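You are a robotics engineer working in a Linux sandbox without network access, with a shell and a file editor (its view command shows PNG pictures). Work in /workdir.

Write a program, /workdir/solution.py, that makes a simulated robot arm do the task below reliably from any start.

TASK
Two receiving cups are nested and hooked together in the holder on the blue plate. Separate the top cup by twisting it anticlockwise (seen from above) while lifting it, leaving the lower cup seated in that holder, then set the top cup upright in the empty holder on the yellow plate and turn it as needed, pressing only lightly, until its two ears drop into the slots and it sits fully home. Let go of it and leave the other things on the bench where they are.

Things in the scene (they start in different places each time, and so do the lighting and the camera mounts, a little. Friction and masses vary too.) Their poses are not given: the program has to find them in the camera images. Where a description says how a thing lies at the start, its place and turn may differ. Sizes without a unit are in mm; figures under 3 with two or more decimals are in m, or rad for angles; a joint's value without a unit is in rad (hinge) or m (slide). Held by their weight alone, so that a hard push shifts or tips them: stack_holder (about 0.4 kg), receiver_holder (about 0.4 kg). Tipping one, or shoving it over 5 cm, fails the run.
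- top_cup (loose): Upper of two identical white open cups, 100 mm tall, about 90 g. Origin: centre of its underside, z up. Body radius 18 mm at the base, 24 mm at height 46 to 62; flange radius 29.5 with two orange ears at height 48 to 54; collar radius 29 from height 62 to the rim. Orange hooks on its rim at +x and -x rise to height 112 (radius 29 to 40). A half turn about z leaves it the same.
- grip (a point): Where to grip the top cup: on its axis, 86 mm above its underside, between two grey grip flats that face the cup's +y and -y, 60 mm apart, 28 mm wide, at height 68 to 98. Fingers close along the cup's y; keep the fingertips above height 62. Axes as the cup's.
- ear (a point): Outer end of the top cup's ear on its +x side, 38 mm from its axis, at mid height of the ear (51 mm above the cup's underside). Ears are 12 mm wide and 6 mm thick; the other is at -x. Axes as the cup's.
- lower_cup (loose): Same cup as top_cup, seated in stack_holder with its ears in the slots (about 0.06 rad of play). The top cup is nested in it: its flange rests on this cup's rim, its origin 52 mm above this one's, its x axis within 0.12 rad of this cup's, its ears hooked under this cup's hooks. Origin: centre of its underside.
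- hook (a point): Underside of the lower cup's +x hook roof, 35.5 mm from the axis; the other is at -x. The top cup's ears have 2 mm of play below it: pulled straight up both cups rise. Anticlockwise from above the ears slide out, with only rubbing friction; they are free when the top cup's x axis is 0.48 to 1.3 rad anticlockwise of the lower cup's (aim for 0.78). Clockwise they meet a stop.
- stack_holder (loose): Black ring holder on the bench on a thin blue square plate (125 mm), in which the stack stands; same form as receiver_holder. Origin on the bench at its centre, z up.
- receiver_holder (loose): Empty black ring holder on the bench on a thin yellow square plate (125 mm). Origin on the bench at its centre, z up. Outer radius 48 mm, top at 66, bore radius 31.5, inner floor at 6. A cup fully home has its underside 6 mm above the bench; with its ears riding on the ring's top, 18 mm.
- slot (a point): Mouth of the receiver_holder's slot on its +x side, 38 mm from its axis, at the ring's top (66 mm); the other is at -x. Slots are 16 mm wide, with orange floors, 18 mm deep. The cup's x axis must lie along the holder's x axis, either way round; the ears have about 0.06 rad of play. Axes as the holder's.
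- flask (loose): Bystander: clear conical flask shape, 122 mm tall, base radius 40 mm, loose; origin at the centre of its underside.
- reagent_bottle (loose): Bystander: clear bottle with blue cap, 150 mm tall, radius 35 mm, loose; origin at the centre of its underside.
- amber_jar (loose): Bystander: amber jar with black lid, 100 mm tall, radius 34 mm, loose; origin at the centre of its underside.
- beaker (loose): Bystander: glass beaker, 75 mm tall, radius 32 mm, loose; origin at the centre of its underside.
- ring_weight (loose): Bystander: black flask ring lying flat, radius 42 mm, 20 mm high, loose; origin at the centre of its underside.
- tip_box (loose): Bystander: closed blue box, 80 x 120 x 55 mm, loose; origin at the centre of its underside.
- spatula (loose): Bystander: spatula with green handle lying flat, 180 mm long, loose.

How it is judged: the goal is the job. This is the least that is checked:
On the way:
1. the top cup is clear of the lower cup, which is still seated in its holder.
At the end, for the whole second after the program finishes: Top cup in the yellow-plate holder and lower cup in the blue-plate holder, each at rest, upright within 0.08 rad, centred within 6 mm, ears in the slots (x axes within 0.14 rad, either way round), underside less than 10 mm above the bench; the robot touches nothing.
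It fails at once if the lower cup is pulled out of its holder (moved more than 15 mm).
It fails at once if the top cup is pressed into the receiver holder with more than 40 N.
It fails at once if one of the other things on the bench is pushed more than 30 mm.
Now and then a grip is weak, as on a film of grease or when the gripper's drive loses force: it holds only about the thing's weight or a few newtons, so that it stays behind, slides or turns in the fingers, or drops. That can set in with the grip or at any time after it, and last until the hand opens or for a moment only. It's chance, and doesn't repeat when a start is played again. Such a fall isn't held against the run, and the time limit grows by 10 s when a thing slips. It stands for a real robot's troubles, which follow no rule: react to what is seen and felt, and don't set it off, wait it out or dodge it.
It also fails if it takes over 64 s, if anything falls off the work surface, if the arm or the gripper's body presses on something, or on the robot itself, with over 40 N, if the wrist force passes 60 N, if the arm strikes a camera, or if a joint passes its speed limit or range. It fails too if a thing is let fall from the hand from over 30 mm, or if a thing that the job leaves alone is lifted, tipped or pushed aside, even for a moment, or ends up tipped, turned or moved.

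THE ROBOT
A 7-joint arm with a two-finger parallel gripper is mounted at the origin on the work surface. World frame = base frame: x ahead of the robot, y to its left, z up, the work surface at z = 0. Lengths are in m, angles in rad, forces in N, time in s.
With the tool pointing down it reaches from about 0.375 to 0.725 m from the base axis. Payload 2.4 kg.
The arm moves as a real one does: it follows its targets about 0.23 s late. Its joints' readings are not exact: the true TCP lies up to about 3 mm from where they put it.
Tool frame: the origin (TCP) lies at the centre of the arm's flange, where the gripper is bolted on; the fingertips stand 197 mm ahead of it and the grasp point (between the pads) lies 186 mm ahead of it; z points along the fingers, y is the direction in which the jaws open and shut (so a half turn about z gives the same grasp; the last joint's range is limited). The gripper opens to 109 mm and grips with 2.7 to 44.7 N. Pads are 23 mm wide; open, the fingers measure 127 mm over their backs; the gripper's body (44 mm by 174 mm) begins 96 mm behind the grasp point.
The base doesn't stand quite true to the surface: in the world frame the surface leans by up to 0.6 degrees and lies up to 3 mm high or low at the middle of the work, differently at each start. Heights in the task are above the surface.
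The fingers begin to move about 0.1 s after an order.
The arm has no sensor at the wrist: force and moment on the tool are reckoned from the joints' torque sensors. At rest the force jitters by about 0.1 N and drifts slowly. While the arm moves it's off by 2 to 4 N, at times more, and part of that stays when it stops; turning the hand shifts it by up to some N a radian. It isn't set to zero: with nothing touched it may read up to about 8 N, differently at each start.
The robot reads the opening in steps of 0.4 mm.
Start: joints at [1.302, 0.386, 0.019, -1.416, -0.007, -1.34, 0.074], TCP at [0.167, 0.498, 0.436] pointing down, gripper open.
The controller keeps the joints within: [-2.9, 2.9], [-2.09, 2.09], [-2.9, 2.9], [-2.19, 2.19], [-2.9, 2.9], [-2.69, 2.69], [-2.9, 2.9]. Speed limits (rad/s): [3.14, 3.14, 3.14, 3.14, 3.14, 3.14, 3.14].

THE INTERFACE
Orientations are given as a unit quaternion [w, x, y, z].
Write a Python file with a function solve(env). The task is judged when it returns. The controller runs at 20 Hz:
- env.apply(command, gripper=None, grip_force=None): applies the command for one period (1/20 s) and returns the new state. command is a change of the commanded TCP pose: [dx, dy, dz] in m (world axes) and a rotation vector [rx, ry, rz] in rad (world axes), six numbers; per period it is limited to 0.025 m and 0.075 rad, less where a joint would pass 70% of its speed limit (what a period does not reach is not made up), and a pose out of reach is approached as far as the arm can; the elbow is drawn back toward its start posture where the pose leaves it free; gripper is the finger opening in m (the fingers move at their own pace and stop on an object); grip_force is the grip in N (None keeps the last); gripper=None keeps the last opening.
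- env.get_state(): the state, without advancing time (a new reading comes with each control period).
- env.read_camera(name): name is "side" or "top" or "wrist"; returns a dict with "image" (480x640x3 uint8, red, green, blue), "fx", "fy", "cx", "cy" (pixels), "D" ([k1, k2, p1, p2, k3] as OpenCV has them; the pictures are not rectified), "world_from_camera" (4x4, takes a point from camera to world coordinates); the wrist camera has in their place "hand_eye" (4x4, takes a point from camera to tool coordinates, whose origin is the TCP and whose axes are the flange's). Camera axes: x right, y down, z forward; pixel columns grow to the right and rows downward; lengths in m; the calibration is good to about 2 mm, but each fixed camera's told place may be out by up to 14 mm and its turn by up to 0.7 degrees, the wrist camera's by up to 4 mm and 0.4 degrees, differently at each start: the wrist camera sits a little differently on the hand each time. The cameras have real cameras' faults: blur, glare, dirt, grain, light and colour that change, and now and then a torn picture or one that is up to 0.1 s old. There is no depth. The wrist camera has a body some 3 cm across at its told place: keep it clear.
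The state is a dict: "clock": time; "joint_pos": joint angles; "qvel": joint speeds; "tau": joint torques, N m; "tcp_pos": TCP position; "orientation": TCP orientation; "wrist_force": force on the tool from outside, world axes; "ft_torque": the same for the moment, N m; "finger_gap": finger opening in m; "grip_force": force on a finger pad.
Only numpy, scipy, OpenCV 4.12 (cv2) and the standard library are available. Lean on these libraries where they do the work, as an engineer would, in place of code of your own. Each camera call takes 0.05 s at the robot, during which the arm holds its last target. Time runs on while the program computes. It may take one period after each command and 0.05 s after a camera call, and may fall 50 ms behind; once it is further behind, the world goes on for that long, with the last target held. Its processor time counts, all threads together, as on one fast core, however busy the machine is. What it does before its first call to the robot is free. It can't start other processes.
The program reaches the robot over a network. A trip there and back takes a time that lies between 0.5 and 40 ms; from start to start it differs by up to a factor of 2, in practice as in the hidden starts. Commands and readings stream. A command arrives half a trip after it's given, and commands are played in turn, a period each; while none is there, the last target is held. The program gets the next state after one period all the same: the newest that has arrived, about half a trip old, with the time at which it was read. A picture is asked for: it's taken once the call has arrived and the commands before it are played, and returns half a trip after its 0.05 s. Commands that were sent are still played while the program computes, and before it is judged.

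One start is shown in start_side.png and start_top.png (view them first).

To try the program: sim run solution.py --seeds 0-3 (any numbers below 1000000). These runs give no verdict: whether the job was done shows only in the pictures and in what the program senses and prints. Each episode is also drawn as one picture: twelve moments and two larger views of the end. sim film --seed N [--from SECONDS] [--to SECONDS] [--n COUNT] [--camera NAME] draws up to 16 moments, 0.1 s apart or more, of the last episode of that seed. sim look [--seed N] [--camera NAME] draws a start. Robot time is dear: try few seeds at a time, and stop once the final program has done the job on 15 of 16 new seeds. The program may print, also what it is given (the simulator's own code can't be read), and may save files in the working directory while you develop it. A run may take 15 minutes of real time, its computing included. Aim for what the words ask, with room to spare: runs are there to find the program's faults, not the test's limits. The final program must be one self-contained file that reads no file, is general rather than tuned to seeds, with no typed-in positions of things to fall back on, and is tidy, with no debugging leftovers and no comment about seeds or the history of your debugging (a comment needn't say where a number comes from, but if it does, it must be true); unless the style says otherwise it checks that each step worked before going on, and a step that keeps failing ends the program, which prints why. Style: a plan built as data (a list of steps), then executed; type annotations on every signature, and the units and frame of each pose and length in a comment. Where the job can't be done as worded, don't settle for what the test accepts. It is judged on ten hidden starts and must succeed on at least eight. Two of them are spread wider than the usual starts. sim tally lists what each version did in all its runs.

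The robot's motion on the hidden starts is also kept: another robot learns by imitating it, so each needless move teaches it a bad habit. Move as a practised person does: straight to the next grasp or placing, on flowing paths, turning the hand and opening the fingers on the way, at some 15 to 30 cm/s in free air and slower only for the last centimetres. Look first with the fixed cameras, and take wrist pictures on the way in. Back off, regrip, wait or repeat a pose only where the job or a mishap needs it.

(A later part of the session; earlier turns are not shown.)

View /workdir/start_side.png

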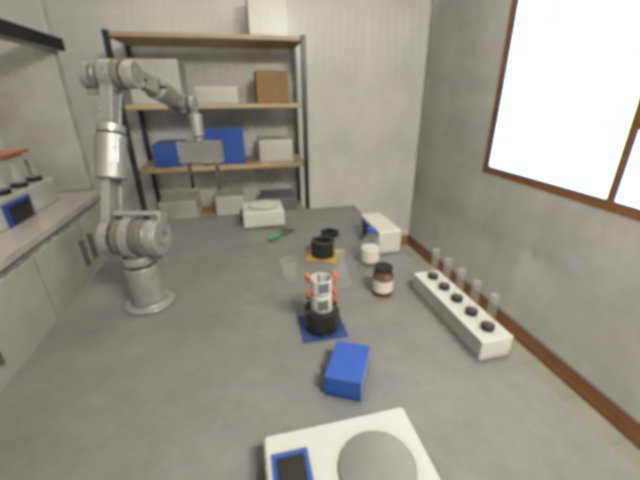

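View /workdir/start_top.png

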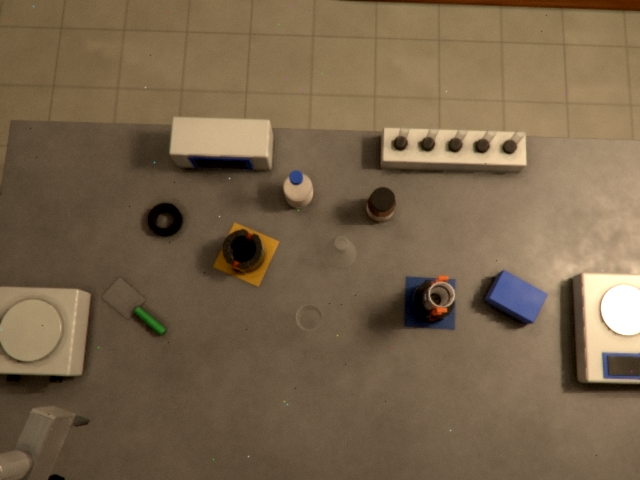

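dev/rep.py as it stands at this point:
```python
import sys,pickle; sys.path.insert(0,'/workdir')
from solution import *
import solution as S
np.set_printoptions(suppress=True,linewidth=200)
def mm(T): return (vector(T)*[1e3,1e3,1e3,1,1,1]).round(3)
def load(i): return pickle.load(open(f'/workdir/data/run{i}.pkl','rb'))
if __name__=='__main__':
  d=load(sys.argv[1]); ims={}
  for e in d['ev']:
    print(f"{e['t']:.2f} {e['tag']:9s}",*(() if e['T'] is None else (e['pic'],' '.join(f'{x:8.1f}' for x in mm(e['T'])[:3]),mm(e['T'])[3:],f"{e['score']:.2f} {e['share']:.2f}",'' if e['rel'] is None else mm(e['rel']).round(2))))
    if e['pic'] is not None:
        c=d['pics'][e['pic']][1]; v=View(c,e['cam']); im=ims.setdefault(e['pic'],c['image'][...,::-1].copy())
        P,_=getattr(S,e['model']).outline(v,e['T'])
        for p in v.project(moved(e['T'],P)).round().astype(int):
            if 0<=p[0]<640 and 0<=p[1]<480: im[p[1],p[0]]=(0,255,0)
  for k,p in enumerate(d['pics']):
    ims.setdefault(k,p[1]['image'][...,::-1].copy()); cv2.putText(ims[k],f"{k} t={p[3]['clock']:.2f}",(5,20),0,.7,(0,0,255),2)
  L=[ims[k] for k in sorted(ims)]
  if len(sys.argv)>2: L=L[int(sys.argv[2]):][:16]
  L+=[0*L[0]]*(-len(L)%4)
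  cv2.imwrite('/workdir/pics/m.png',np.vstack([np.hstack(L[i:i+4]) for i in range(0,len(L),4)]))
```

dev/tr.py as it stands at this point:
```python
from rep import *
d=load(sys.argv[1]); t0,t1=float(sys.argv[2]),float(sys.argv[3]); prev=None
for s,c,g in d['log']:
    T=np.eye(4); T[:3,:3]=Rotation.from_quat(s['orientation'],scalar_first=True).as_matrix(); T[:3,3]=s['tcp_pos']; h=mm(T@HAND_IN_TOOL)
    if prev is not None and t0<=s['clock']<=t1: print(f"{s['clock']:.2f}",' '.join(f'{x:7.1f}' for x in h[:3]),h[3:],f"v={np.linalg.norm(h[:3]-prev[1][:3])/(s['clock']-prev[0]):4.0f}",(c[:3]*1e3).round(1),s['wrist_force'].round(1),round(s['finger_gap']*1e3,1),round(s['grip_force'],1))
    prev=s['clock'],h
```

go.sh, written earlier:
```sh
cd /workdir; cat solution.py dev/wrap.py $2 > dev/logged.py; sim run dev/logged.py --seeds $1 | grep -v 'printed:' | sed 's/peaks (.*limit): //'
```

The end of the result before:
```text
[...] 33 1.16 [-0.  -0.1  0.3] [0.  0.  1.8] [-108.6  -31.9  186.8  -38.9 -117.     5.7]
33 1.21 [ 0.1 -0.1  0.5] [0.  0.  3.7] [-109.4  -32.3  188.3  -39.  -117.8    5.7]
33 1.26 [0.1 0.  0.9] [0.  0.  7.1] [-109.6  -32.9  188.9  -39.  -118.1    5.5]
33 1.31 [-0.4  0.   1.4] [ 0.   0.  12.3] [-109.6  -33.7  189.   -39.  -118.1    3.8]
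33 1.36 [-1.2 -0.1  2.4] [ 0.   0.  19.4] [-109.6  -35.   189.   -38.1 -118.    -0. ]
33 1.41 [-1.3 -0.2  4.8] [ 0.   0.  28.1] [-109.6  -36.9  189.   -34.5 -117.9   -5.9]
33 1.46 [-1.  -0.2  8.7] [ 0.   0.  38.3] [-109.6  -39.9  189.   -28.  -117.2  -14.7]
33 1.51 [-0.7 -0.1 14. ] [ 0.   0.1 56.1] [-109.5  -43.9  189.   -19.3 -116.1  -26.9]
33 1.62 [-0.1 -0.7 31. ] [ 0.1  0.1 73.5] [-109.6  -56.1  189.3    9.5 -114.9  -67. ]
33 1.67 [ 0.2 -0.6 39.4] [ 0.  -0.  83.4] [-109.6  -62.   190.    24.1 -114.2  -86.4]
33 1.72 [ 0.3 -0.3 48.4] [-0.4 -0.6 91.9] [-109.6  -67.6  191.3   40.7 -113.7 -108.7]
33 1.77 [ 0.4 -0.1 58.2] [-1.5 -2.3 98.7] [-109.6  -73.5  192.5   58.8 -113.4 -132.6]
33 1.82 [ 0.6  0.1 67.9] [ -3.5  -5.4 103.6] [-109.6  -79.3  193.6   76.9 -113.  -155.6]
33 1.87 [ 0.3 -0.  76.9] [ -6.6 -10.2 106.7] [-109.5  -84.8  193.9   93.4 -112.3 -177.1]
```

```bash
cd /workdir && cp solution.py dev/sol_v25.py && cat > dev/stop.py <<'E'
PLAN=PLAN[:[s.name for s in PLAN].index('carry')]
E
bash dev/go.sh 112 dev/stop.py; python3 dev/rep.py 42 | cut -c1-150; python3 dev/tr.py 42 3.6 6.2; sim tally | tail -2
```

```text
seed 112: ran (7.02 s, 0.11 s of it while the program computed)
  {'wrist_N': 5.1, 'joint_speed': 0.34}
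    The top cup sits home in the receiver.
    run 42 t 5.7 final None
seed 112 drawn, picture: /workdir/pics/film_73_112.png
1 run
0.00 step survey
0.00 top       0    462.5    298.3     -0.0 [ 0.999 -0.    -0.   ] 0.00 0.85 
0.00 top       0    481.5   -184.2      0.0 [ 1.241 -0.    -0.   ] 0.00 0.91 
0.00 pads      1      0.8      1.5     -1.4 [-0. -0.  0.] 0.00 0.96 
0.28 step reach
2.34 holder    2    462.1    281.2     -4.8 [2.556 0.006 0.001] 0.00 0.71 
2.69 step sink
2.86 holder    3    460.7    281.8     -5.8 [ 2.565  0.003 -0.008] 0.00 0.88 
2.86 standing  3    460.1    282.4     53.4 [-0.572 -0.003  0.008] 0.00 0.73 [   1.74   -5.47 -178.3     0.     -0.      0.01]
3.52 holder    4    460.6    282.0     -5.6 [ 2.565  0.002 -0.011] 0.00 0.86 
3.52 standing  4    460.0    283.0     52.7 [-0.568 -0.002  0.011] 0.00 0.74 [  -1.13    2.12 -121.66    0.     -0.      0.01]
3.67 step grip
4.08 step twist
5.14 held      5    459.3    280.3     53.3 [ 0.038 -0.006 -0.007] 0.00 0.71 [  0.79   0.01 -85.52  -0.01  -0.01   0.  ]
5.14 holder    5    460.7    281.9     -5.5 [2.572 0.007 0.004] 0.00 0.86 
5.14 step lift
5.71 held      6    459.2    280.6     68.4 [ 0.203 -0.004 -0.005] 0.00 0.74 [  0.49  -0.32 -85.58  -0.    -0.01  -0.  ]
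3.62   459.5   281.2   151.7 [-0.571 -0.001 -0.003] v=  90 [-0.   0.1 -0.6] [ 1.2 -0.9 -0.8] 86.1 0.0
3.67   459.4   281.2   147.9 [-0.57  -0.001 -0.004] v=  76 [-0.   0.2 -0.3] [ 1.4 -2.  -1.3] 86.1 0.0
3.73   459.4   281.3   144.9 [-0.57  -0.001 -0.004] v=  59 [-0.   0.1 -0.1] [ 1.1 -1.5 -1.7] 86.1 0.0
3.77   459.3   281.4   142.8 [-0.57  -0.001 -0.004] v=  43 [0.  0.  0.2] [ 0.8 -1.9 -0.2] 86.1 0.0
3.83   459.3   281.5   141.2 [-0.569 -0.001 -0.004] v=  31 [0.  0.  0.5] [ 2.1 -2.4 -1.6] 83.4 0.0
3.88   459.3   281.6   140.2 [-0.568 -0.001 -0.004] v=  20 [0.  0.1 0.5] [ 2.5 -2.6 -1.4] 78.0 0.0
3.92   459.3   281.6   139.6 [-0.568 -0.001 -0.004] v=  13 [0.  0.  0.3] [ 1.9 -3.1 -1.4] 71.4 0.0
3.98   459.3   281.7   139.0 [-0.567 -0.001 -0.004] v=  11 [0. 0. 0.] [ 2.1 -2.2 -1.1] 64.0 0.0
4.03   459.4   281.8   138.8 [-0.567 -0.001 -0.004] v=   6 [0. 0. 0.] [ 2.3 -1.7  1.1] 60.1 14.0
4.08   459.4   281.8   138.7 [-0.567 -0.001 -0.005] v=   1 [0. 0. 0.] [ 2.1 -1.4  4.8] 60.1 14.0
4.12   459.4   281.9   138.7 [-0.567 -0.001 -0.005] v=   1 [0. 0. 0.] [ 2.3 -1.7  4.5] 60.1 14.0
4.17   459.4   281.9   138.7 [-0.567 -0.001 -0.006] v=   0 [0. 0. 0.] [ 2.4 -1.8  4.4] 60.1 14.0
4.22   459.4   281.9   138.7 [-0.566 -0.001 -0.006] v=   0 [0. 0. 0.] [ 2.3 -1.9  4.5] 60.1 14.0
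4.28   459.4   281.9   138.7 [-0.565 -0.001 -0.006] v=   0 [0. 0. 0.] [ 2.8 -1.7  4.4] 60.1 14.0
4.33   459.4   281.9   138.7 [-0.562 -0.001 -0.006] v=   0 [0. 0. 0.] [ 3.2 -2.2  4. ] 60.1 14.0
4.38   459.5   281.9   138.7 [-0.554 -0.001 -0.006] v=   0 [0.  0.  0.1] [ 2.8 -2.1  5. ] 60.1 14.0
4.42   459.5   281.8   138.7 [-0.541 -0.001 -0.006] v=   1 [0.  0.  0.1] [ 2.2 -1.4  3.8] 60.1 14.0
4.47   459.5   281.8   138.7 [-0.521 -0.001 -0.005] v=   1 [0.  0.  0.1] [ 1.6 -1.9  2.8] 60.1 14.0
4.53   459.5   281.7   138.7 [-0.494 -0.001 -0.005] v=   1 [0.  0.  0.1] [ 1.6 -1.9  4.1] 60.1 14.0
4.58   459.5   281.6   138.7 [-0.458 -0.001 -0.006] v=   2 [0.  0.  0.1] [ 2.5 -1.2  2.6] 60.1 14.0
4.62   459.5   281.6   138.7 [-0.414 -0.    -0.006] v=   1 [0.  0.  0.1] [ 2.4 -1.7  2.5] 60.1 14.0
4.67   459.4   281.5   138.7 [-0.364 -0.    -0.006] v=   2 [0.  0.  0.1] [ 1.8 -1.5  2.7] 60.1 14.0
4.72   459.3   281.4   138.7 [-0.309  0.    -0.006] v=   3 [0.  0.  0.1] [ 2.5 -3.   3.2] 60.1 14.0
4.78   459.2   281.3   138.7 [-0.25   0.001 -0.007] v=   4 [0.  0.  0.1] [ 4.1 -1.8  3.2] 60.1 14.0
4.83   459.0   281.1   138.8 [-0.189  0.002 -0.007] v=   5 [0.  0.  0.1] [ 1.3 -1.6  2.4] 60.1 14.0
4.88   458.9   281.0   138.8 [-0.128  0.002 -0.007] v=   2 [0.  0.  0.1] [ 1.7 -1.6  1.7] 60.1 14.0
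4.92   458.9   281.0   138.8 [-0.069  0.003 -0.007] v=   1 [0. 0. 0.] [ 2.7 -2.6  0.5] 60.1 14.0
4.97   458.9   280.9   138.8 [-0.014  0.003 -0.007] v=   2 [0. 0. 0.] [ 1.7 -1.6  0.9] 60.1 14.0
5.03   458.8   280.9   138.8 [ 0.036  0.004 -0.007] v=   1 [0. 0. 0.] [ 2.3 -1.5  0.1] 60.1 14.0
5.14   458.8   280.8   138.8 [ 0.123  0.004 -0.007] v=   1 [0. 0. 0.] [ 2.6 -2.7  1.5] 60.1 14.0
5.19   458.8   280.8   138.8 [ 0.147  0.004 -0.007] v=   1 [0.  0.  0.1] [ 3.5 -2.6  0.3] 60.1 14.0
5.24   458.8   280.9   138.9 [ 0.165  0.004 -0.007] v=   1 [0.  0.  0.7] [ 2.6 -1.9  0.1] 60.1 14.0
5.29   458.9   281.0   138.9 [ 0.178  0.004 -0.006] v=   3 [0.  0.  1.8] [ 2.1 -1.1 -1.2] 60.1 14.0
5.34   458.9   281.2   139.0 [ 0.187  0.004 -0.005] v=   6 [0.  0.  3.4] [ 1.3 -1.3 -2.9] 60.1 14.0
5.39   459.1   281.6   139.5 [ 0.193  0.002 -0.005] v=  12 [0.  0.  5.2] [ 2.  -2.2 -2.9] 60.1 14.0
5.44   459.2   281.7   140.5 [ 0.198  0.001 -0.004] v=  20 [0. 0. 7.] [ 2.5 -1.1 -3.2] 60.1 14.0
5.49   458.2   281.0   142.7 [ 0.2    0.004 -0.005] v=  51 [0.  0.  8.7] [ 2.  -1.5 -5.3] 60.1 14.0
5.54   458.2   280.9   146.5 [ 0.202  0.004 -0.006] v=  76 [ 0.   0.1 10. ] [ 2.6 -0.9 -4.7] 60.1 14.0
5.59   458.6   281.2   151.9 [ 0.203  0.003 -0.005] v= 108 [ 0.   0.1 17.6] [ 2.6 -0.5 -4.7] 60.1 14.0
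5.71   459.9   282.0   170.2 [ 0.205 -0.001 -0.004] v= 157 [ 0.   0.  18.9] [ 1.8 -0.4 -2.9] 60.1 14.0
version 25, solution.py as it stands: 16 runs, on seeds 100-115; peak wrist force 50 N, highest fall 1 mm, largest shift of a thing to be left alone 491 mm
version 26, dev/logged.py: 1 runs, on seeds 112; peak wrist force 5 N, highest fall 0 mm, largest shift of a thing to be left alone 0 mm
```

```bash
cd /workdir && python3 - <<'E'
import sys; sys.path.insert(0,'dev')
from rep import *
f=cv2.imread('pics/f112.png'); d=load(42)
T=[f[:450,:600],f[:450,600:],f[450:,:600]]+[cv2.resize(d['pics'][k][1]['image'][...,::-1],(600,450),interpolation=cv2.INTER_AREA) for k in (4,5,6)]
T=[cv2.resize(t[150:290,240:385],None,fx=5,fy=5,interpolation=cv2.INTER_CUBIC) for t in T]
cv2.imwrite('pics/w.png',np.vstack([np.hstack(T[:3]),np.hstack(T[3:])]))
E
```

View /workdir/pics/w.png

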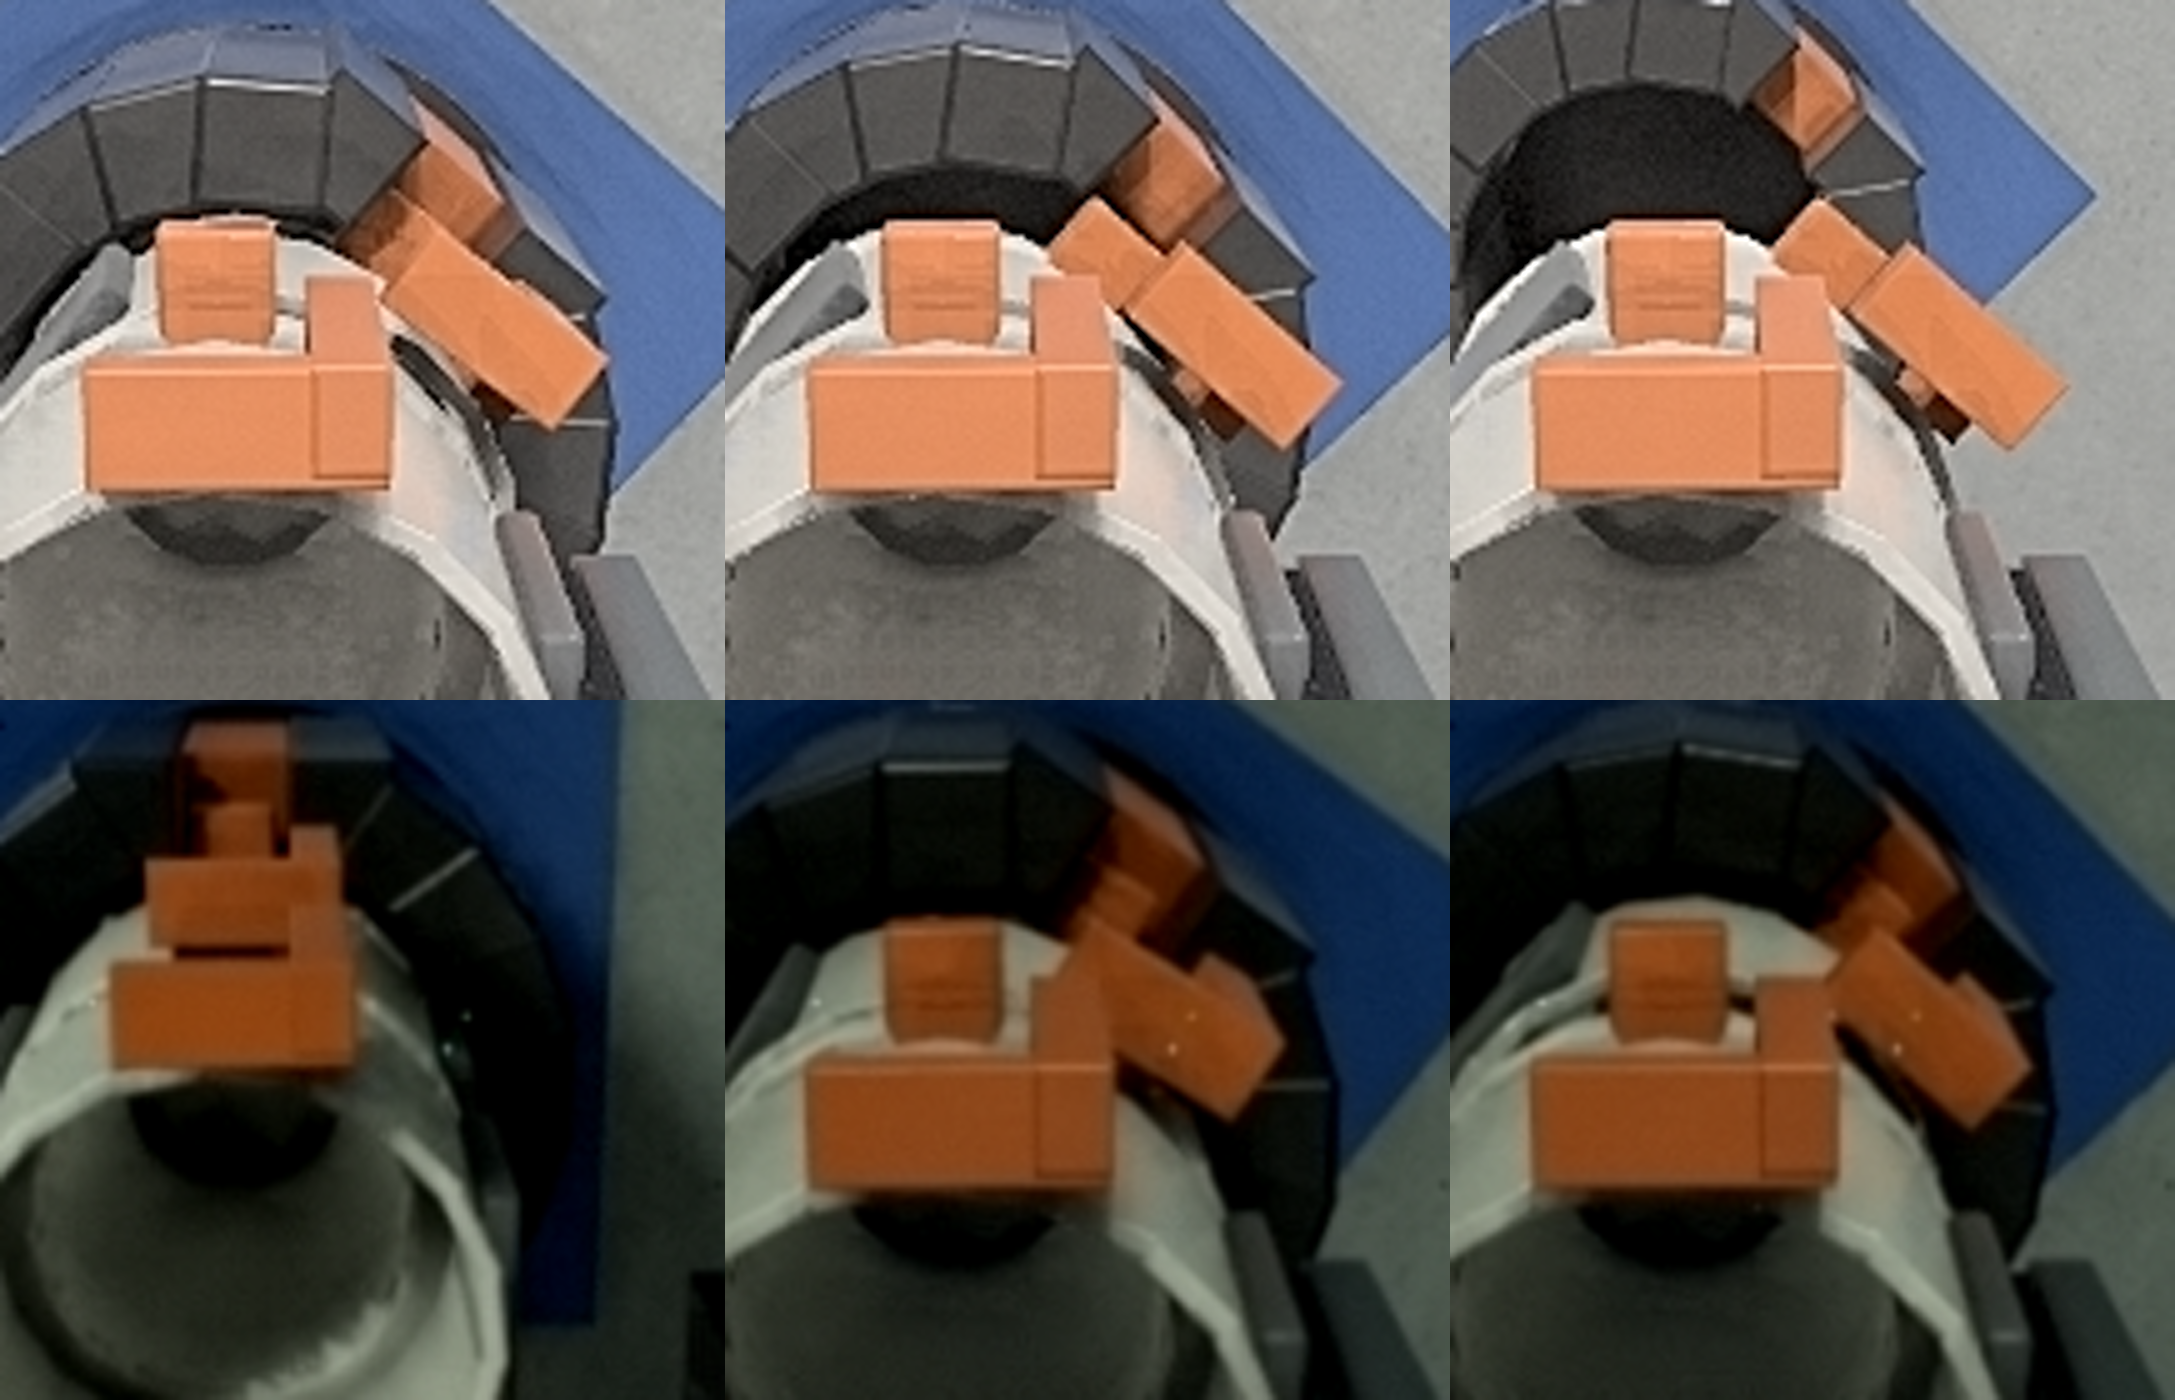

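```bash
cd /workdir && cat > dev/low.py <<'E'
from rep import *
HOOK=Model(ORANGE_PARTS[:1],(1,-.3,-.7),.0005,inside_cup)
SEAT=(.003,.003,1e-4,1e-4,1e-4,.03)
def hook(v,H,z=HOME):
    g=H@pose(z=z)
    if (inv(g)@(*v.eye,1))[0]<0: g=g@pose(yaw=np.pi)
    st=search(v,HOOK,[g],grid(.003,.001),.0015)[0]
    return g,*fit(v,HOOK,st,SEAT,(4,3,3))
if __name__=='__main__':
  tiles=[]
  for r in [*range(18,25),29,30,33,34,35,36,37,38,39,40,41,42]:
    d=load(r); ev=d['ev']; pads=[e for e in ev if e['tag']=='pads'][0]['T']; held=pose(z=-.001)@CUP_IN_HAND; out=[]
    pics=sorted({e['pic'] for e in ev if e['tag']=='held'})[:2]
    H=[e for e in ev if e['tag']=='holder' and e['pic']==pics[0]][0]['T']
    for k in pics:
        e=[e for e in ev if e['pic']==k][0]; c=d['pics'][k][1]; tool=e['cam']@inv(inv(pads)@c['hand_eye']); Hd=tool@HAND_IN_TOOL
        v=View(c,e['cam']); v.last_row=min(475,v.project(moved(tool,BODY_EDGE))[0,1]-4)
        T,s=fit_cup(v,Hd@held,HELD); held=inv(Hd)@T
        g,L,sh=hook(v,H); p=(inv(g)@L@(.0355,0,.11,1))[:3]*1e3-(35.5,0,0); f=(inv(g)@T@(0,0,.051,1))[:3]*1e3
        out.append(f"| hook {p[0]:5.1f} {p[1]:5.1f} sh {sh:.2f} flange {f[0]:5.1f} {f[1]:5.1f} {f[2]-103:5.1f} REL {f[0]-p[0]:5.1f}")
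        if k==pics[0]:
            im=cv2.resize(c['image'][...,::-1],None,fx=4,fy=4,interpolation=cv2.INTER_CUBIC)
            Q=(v.project(moved(L,HOOK.outline(v,L)[0]))+.5)*4-.5
            for q in Q[::2]: cv2.circle(im,tuple(q.round().astype(int)),1,(0,255,0),-1)
            x,y=Q.mean(0).astype(int); tiles.append(im[y-180:y+180,x-200:x+200]); u=H[:2,3]/np.linalg.norm(H[:2,3])
    print(r,*out,'radial.x %.2f'%(g[:2,0]@u))
  tiles+=[0*tiles[0]]*(-len(tiles)%5); cv2.imwrite('pics/w.png',np.vstack([np.hstack(tiles[i:i+5]) for i in range(0,len(tiles),5)]))
E
python3 dev/low.py
```

View /workdir/pics/w.png

```text
Traceback (most recent call last):
  File "/workdir/dev/low.py", line 14, in <module>
    H=[e for e in ev if e['tag']=='holder' and e['pic']==pics[0]][0]['T']
      ~~~~~~~~~~~~~~~~~~~~~~~~~~~~~~~~~~~~~~~~~~~~~~~~~~~~~~~~~~~^^^
IndexError: list index out of range
```

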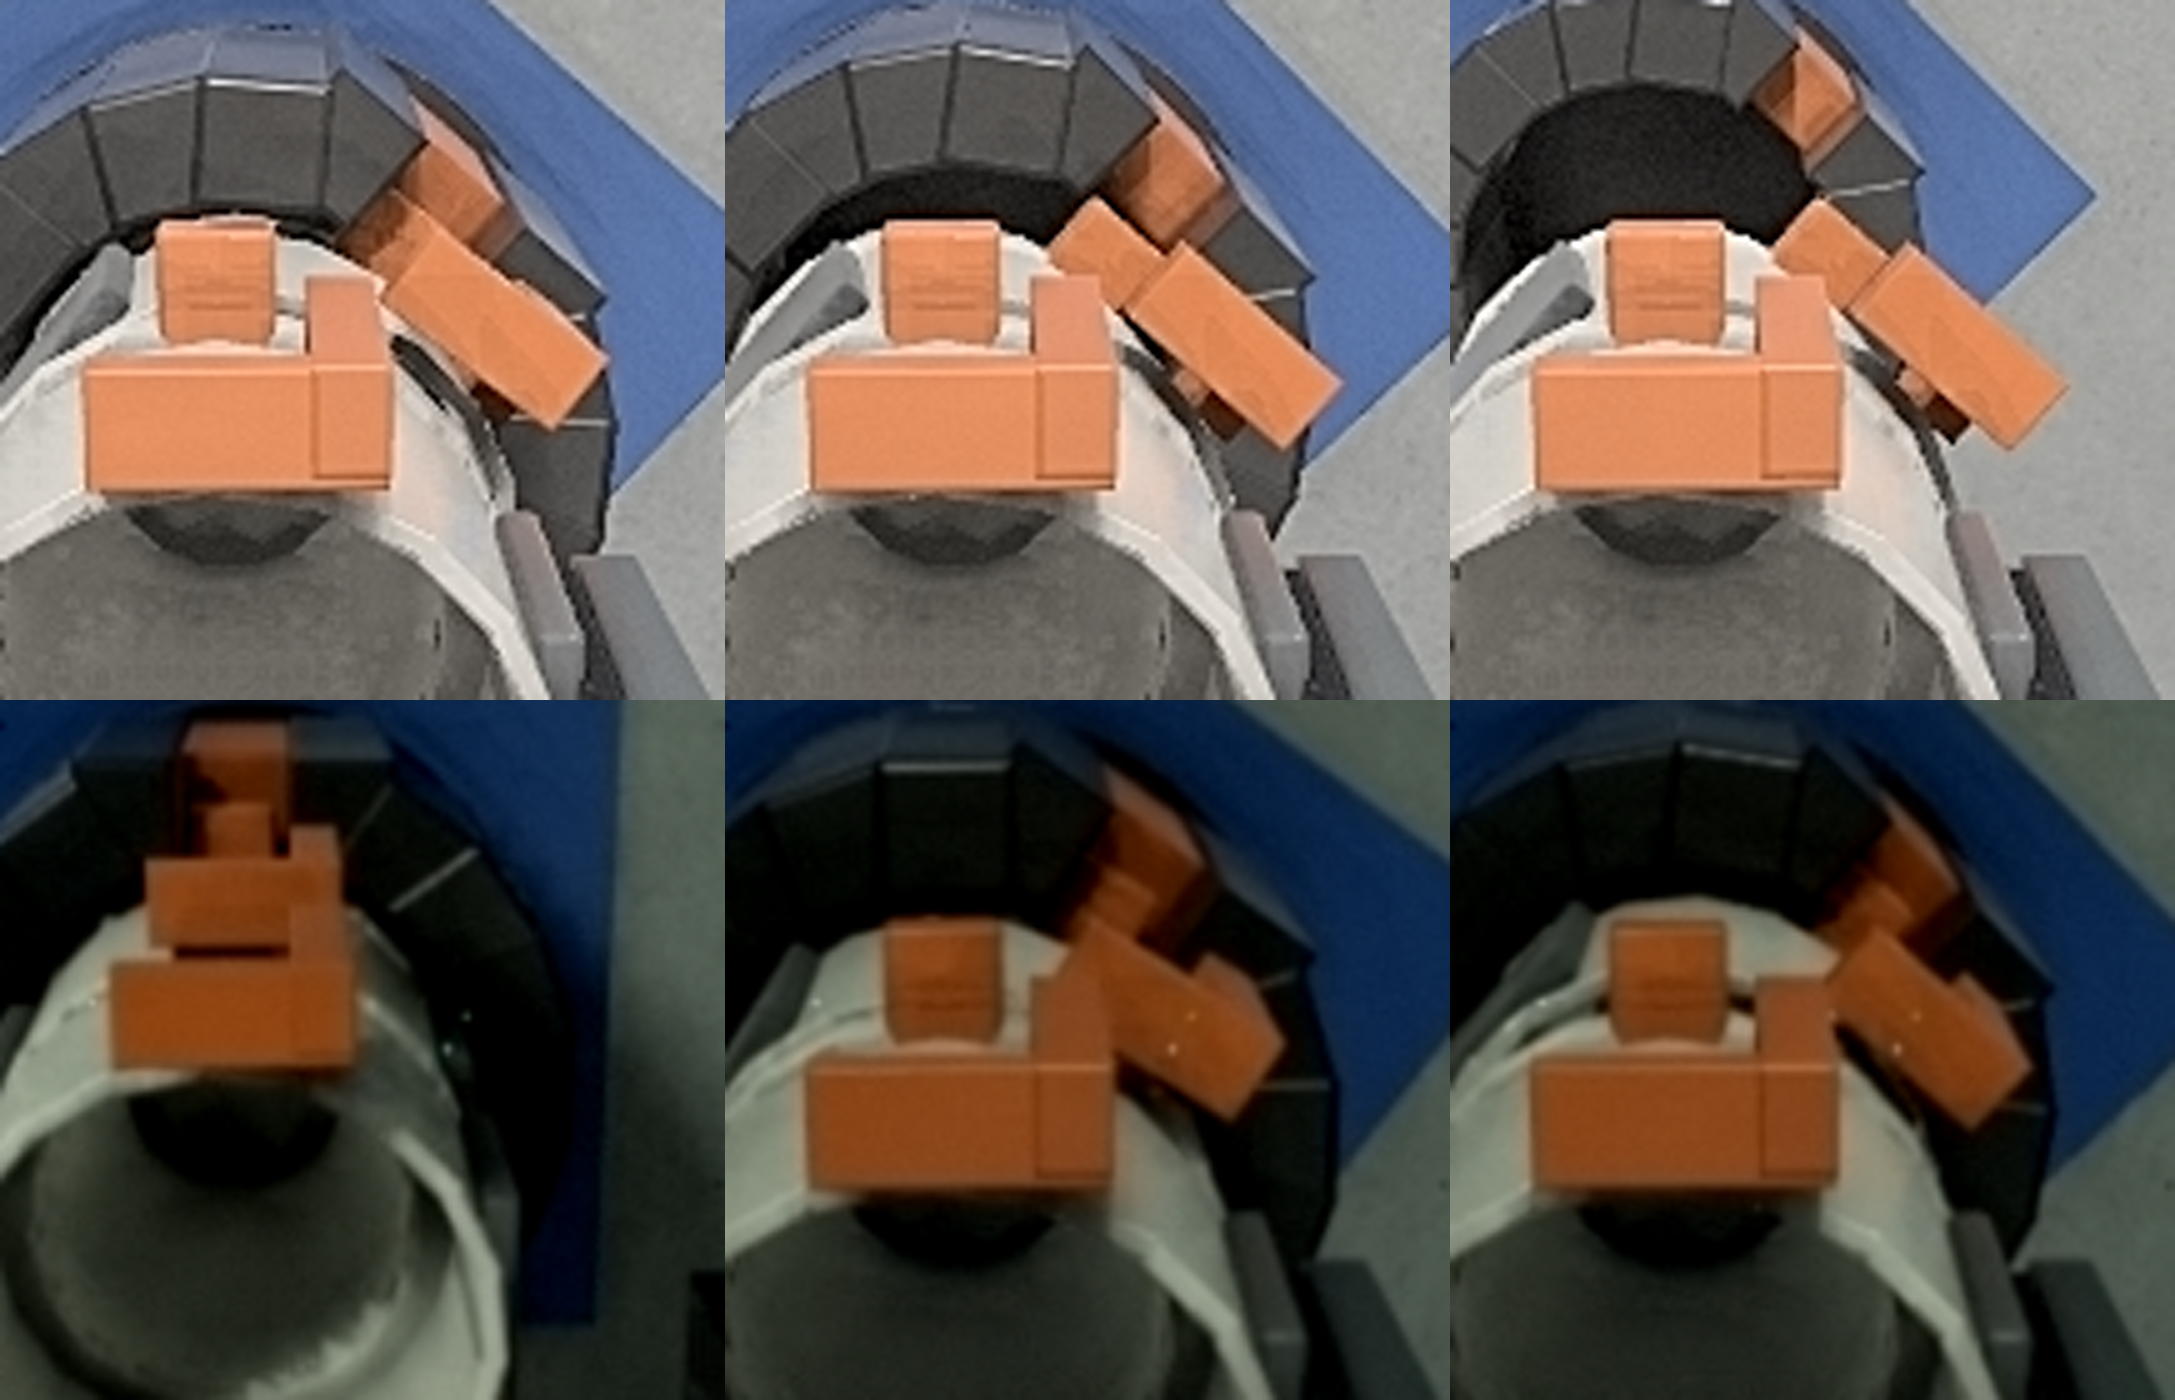

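```bash
cd /workdir && sed -i "s/e\['tag'\]=='holder' and e\['pic'\]==pics\[0\]\]\[0\]/e['tag']=='holder' and e['pic']<=pics[0]][-1]/" dev/low.py && python3 dev/low.py
```

View /workdir/pics/w.png

```text
18 | hook  -0.0  -2.1 sh 0.43 flange   0.6  -2.5   4.3 REL   0.7 | hook  -0.0  -1.7 sh 0.61 flange  -0.8  -4.1  17.0 REL  -0.8 radial.x 0.58
19 | hook  -0.8  -1.0 sh 0.45 flange  -0.7  -1.2   1.9 REL   0.1 | hook  -1.6  -0.5 sh 0.52 flange  -1.5  -0.5  17.2 REL   0.1 radial.x 1.00
20 | hook  -0.7  -1.6 sh 0.54 flange   1.9  -1.3   7.9 REL   2.6 | hook  -1.0  -3.8 sh 0.55 flange  -0.6  -3.6  19.2 REL   0.5 radial.x 0.69
21 | hook  -0.8  -0.8 sh 0.63 flange  -0.6   0.3   2.3 REL   0.2 | hook  -0.9  -0.6 sh 0.65 flange  -1.9  -1.8  15.5 REL  -1.1 radial.x 0.34
22 | hook  -0.1  -1.1 sh 0.53 flange  -0.4  -0.4   4.7 REL  -0.3 | hook  -1.3  -1.7 sh 0.59 flange  -2.3   0.3  16.3 REL  -1.1 radial.x 0.99
23 | hook  -1.0  -0.8 sh 0.61 flange  -0.8   1.3   2.7 REL   0.2 | hook  -1.0  -0.6 sh 0.66 flange  -2.5   0.4  14.5 REL  -1.5 radial.x 1.00
24 | hook  -2.1  -0.3 sh 0.45 flange  -1.7   1.4   2.7 REL   0.4 | hook  -1.4   1.1 sh 0.44 flange  -1.8   3.2  18.1 REL  -0.4 radial.x 0.56
29 | hook  -0.7  -1.2 sh 0.56 flange  -0.4   0.5   2.2 REL   0.3 | hook  -0.8  -1.2 sh 0.51 flange  -0.2   1.2  18.2 REL   0.5 radial.x 0.90
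30 | hook  -2.4  -0.5 sh 0.44 flange  -1.2  -2.8   1.4 REL   1.2 | hook  -1.7  -1.2 sh 0.42 flange  -1.2  -2.2  16.2 REL   0.5 radial.x 0.98
33 | hook  -0.3   0.9 sh 0.57 flange  -1.1   0.4  -0.8 REL  -0.9 | hook  -0.3   0.9 sh 0.67 flange  -1.4  -0.0  13.9 REL  -1.1 radial.x 0.97
34 | hook  -2.6   0.3 sh 0.46 flange  -0.8  -2.5   2.0 REL   1.8 | hook  -2.4  -2.4 sh 0.39 flange  -1.2  -2.1  16.6 REL   1.3 radial.x 0.98
35 | hook  -2.4   0.5 sh 0.48 flange   2.3  -0.2   5.3 REL   4.6 | hook  -1.9  -0.8 sh 0.50 flange  -1.1  -1.7  15.8 REL   0.8 radial.x 0.98
36 | hook  -2.1  -1.1 sh 0.59 flange  -0.5  -2.3   1.4 REL   1.6 | hook  -3.3  -2.0 sh 0.53 flange  -1.1   0.4  16.0 REL   2.2 radial.x 1.00
37 | hook  -1.9  -1.7 sh 0.51 flange  -0.8  -1.2   2.3 REL   1.1 | hook  -2.0  -1.3 sh 0.69 flange  -2.0  -2.8  14.9 REL   0.0 radial.x 0.51
38 | hook  -2.5  -1.5 sh 0.55 flange  -0.9  -1.1   2.0 REL   1.5 | hook  -2.1  -1.2 sh 0.70 flange  -2.2  -2.8  14.5 REL  -0.1 radial.x 0.51
39 | hook  -2.0  -0.9 sh 0.58 flange  -0.4  -2.3   1.5 REL   1.6 | hook  -2.1  -1.0 sh 0.51 flange  -1.2   0.6  16.0 REL   1.0 radial.x 1.00
40 | hook  -0.3  -0.7 sh 0.65 flange   0.1   0.4   4.4 REL   0.4 | hook  -0.8  -0.1 sh 0.76 flange  -1.7  -1.3  17.5 REL  -0.9 radial.x 0.71
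41 | hook  -0.2  -1.1 sh 0.75 flange  -0.5   0.4   2.8 REL  -0.3 | hook  -0.3  -1.2 sh 0.69 flange  -1.9  -0.7  16.4 REL  -1.6 radial.x 0.71
42 | hook   0.9   0.3 sh 0.54 flange   0.1  -2.4   0.8 REL  -0.8 | hook   0.1  -0.2 sh 0.57 flange   0.1  -2.3  16.0 REL  -0.0 radial.x 0.44
```

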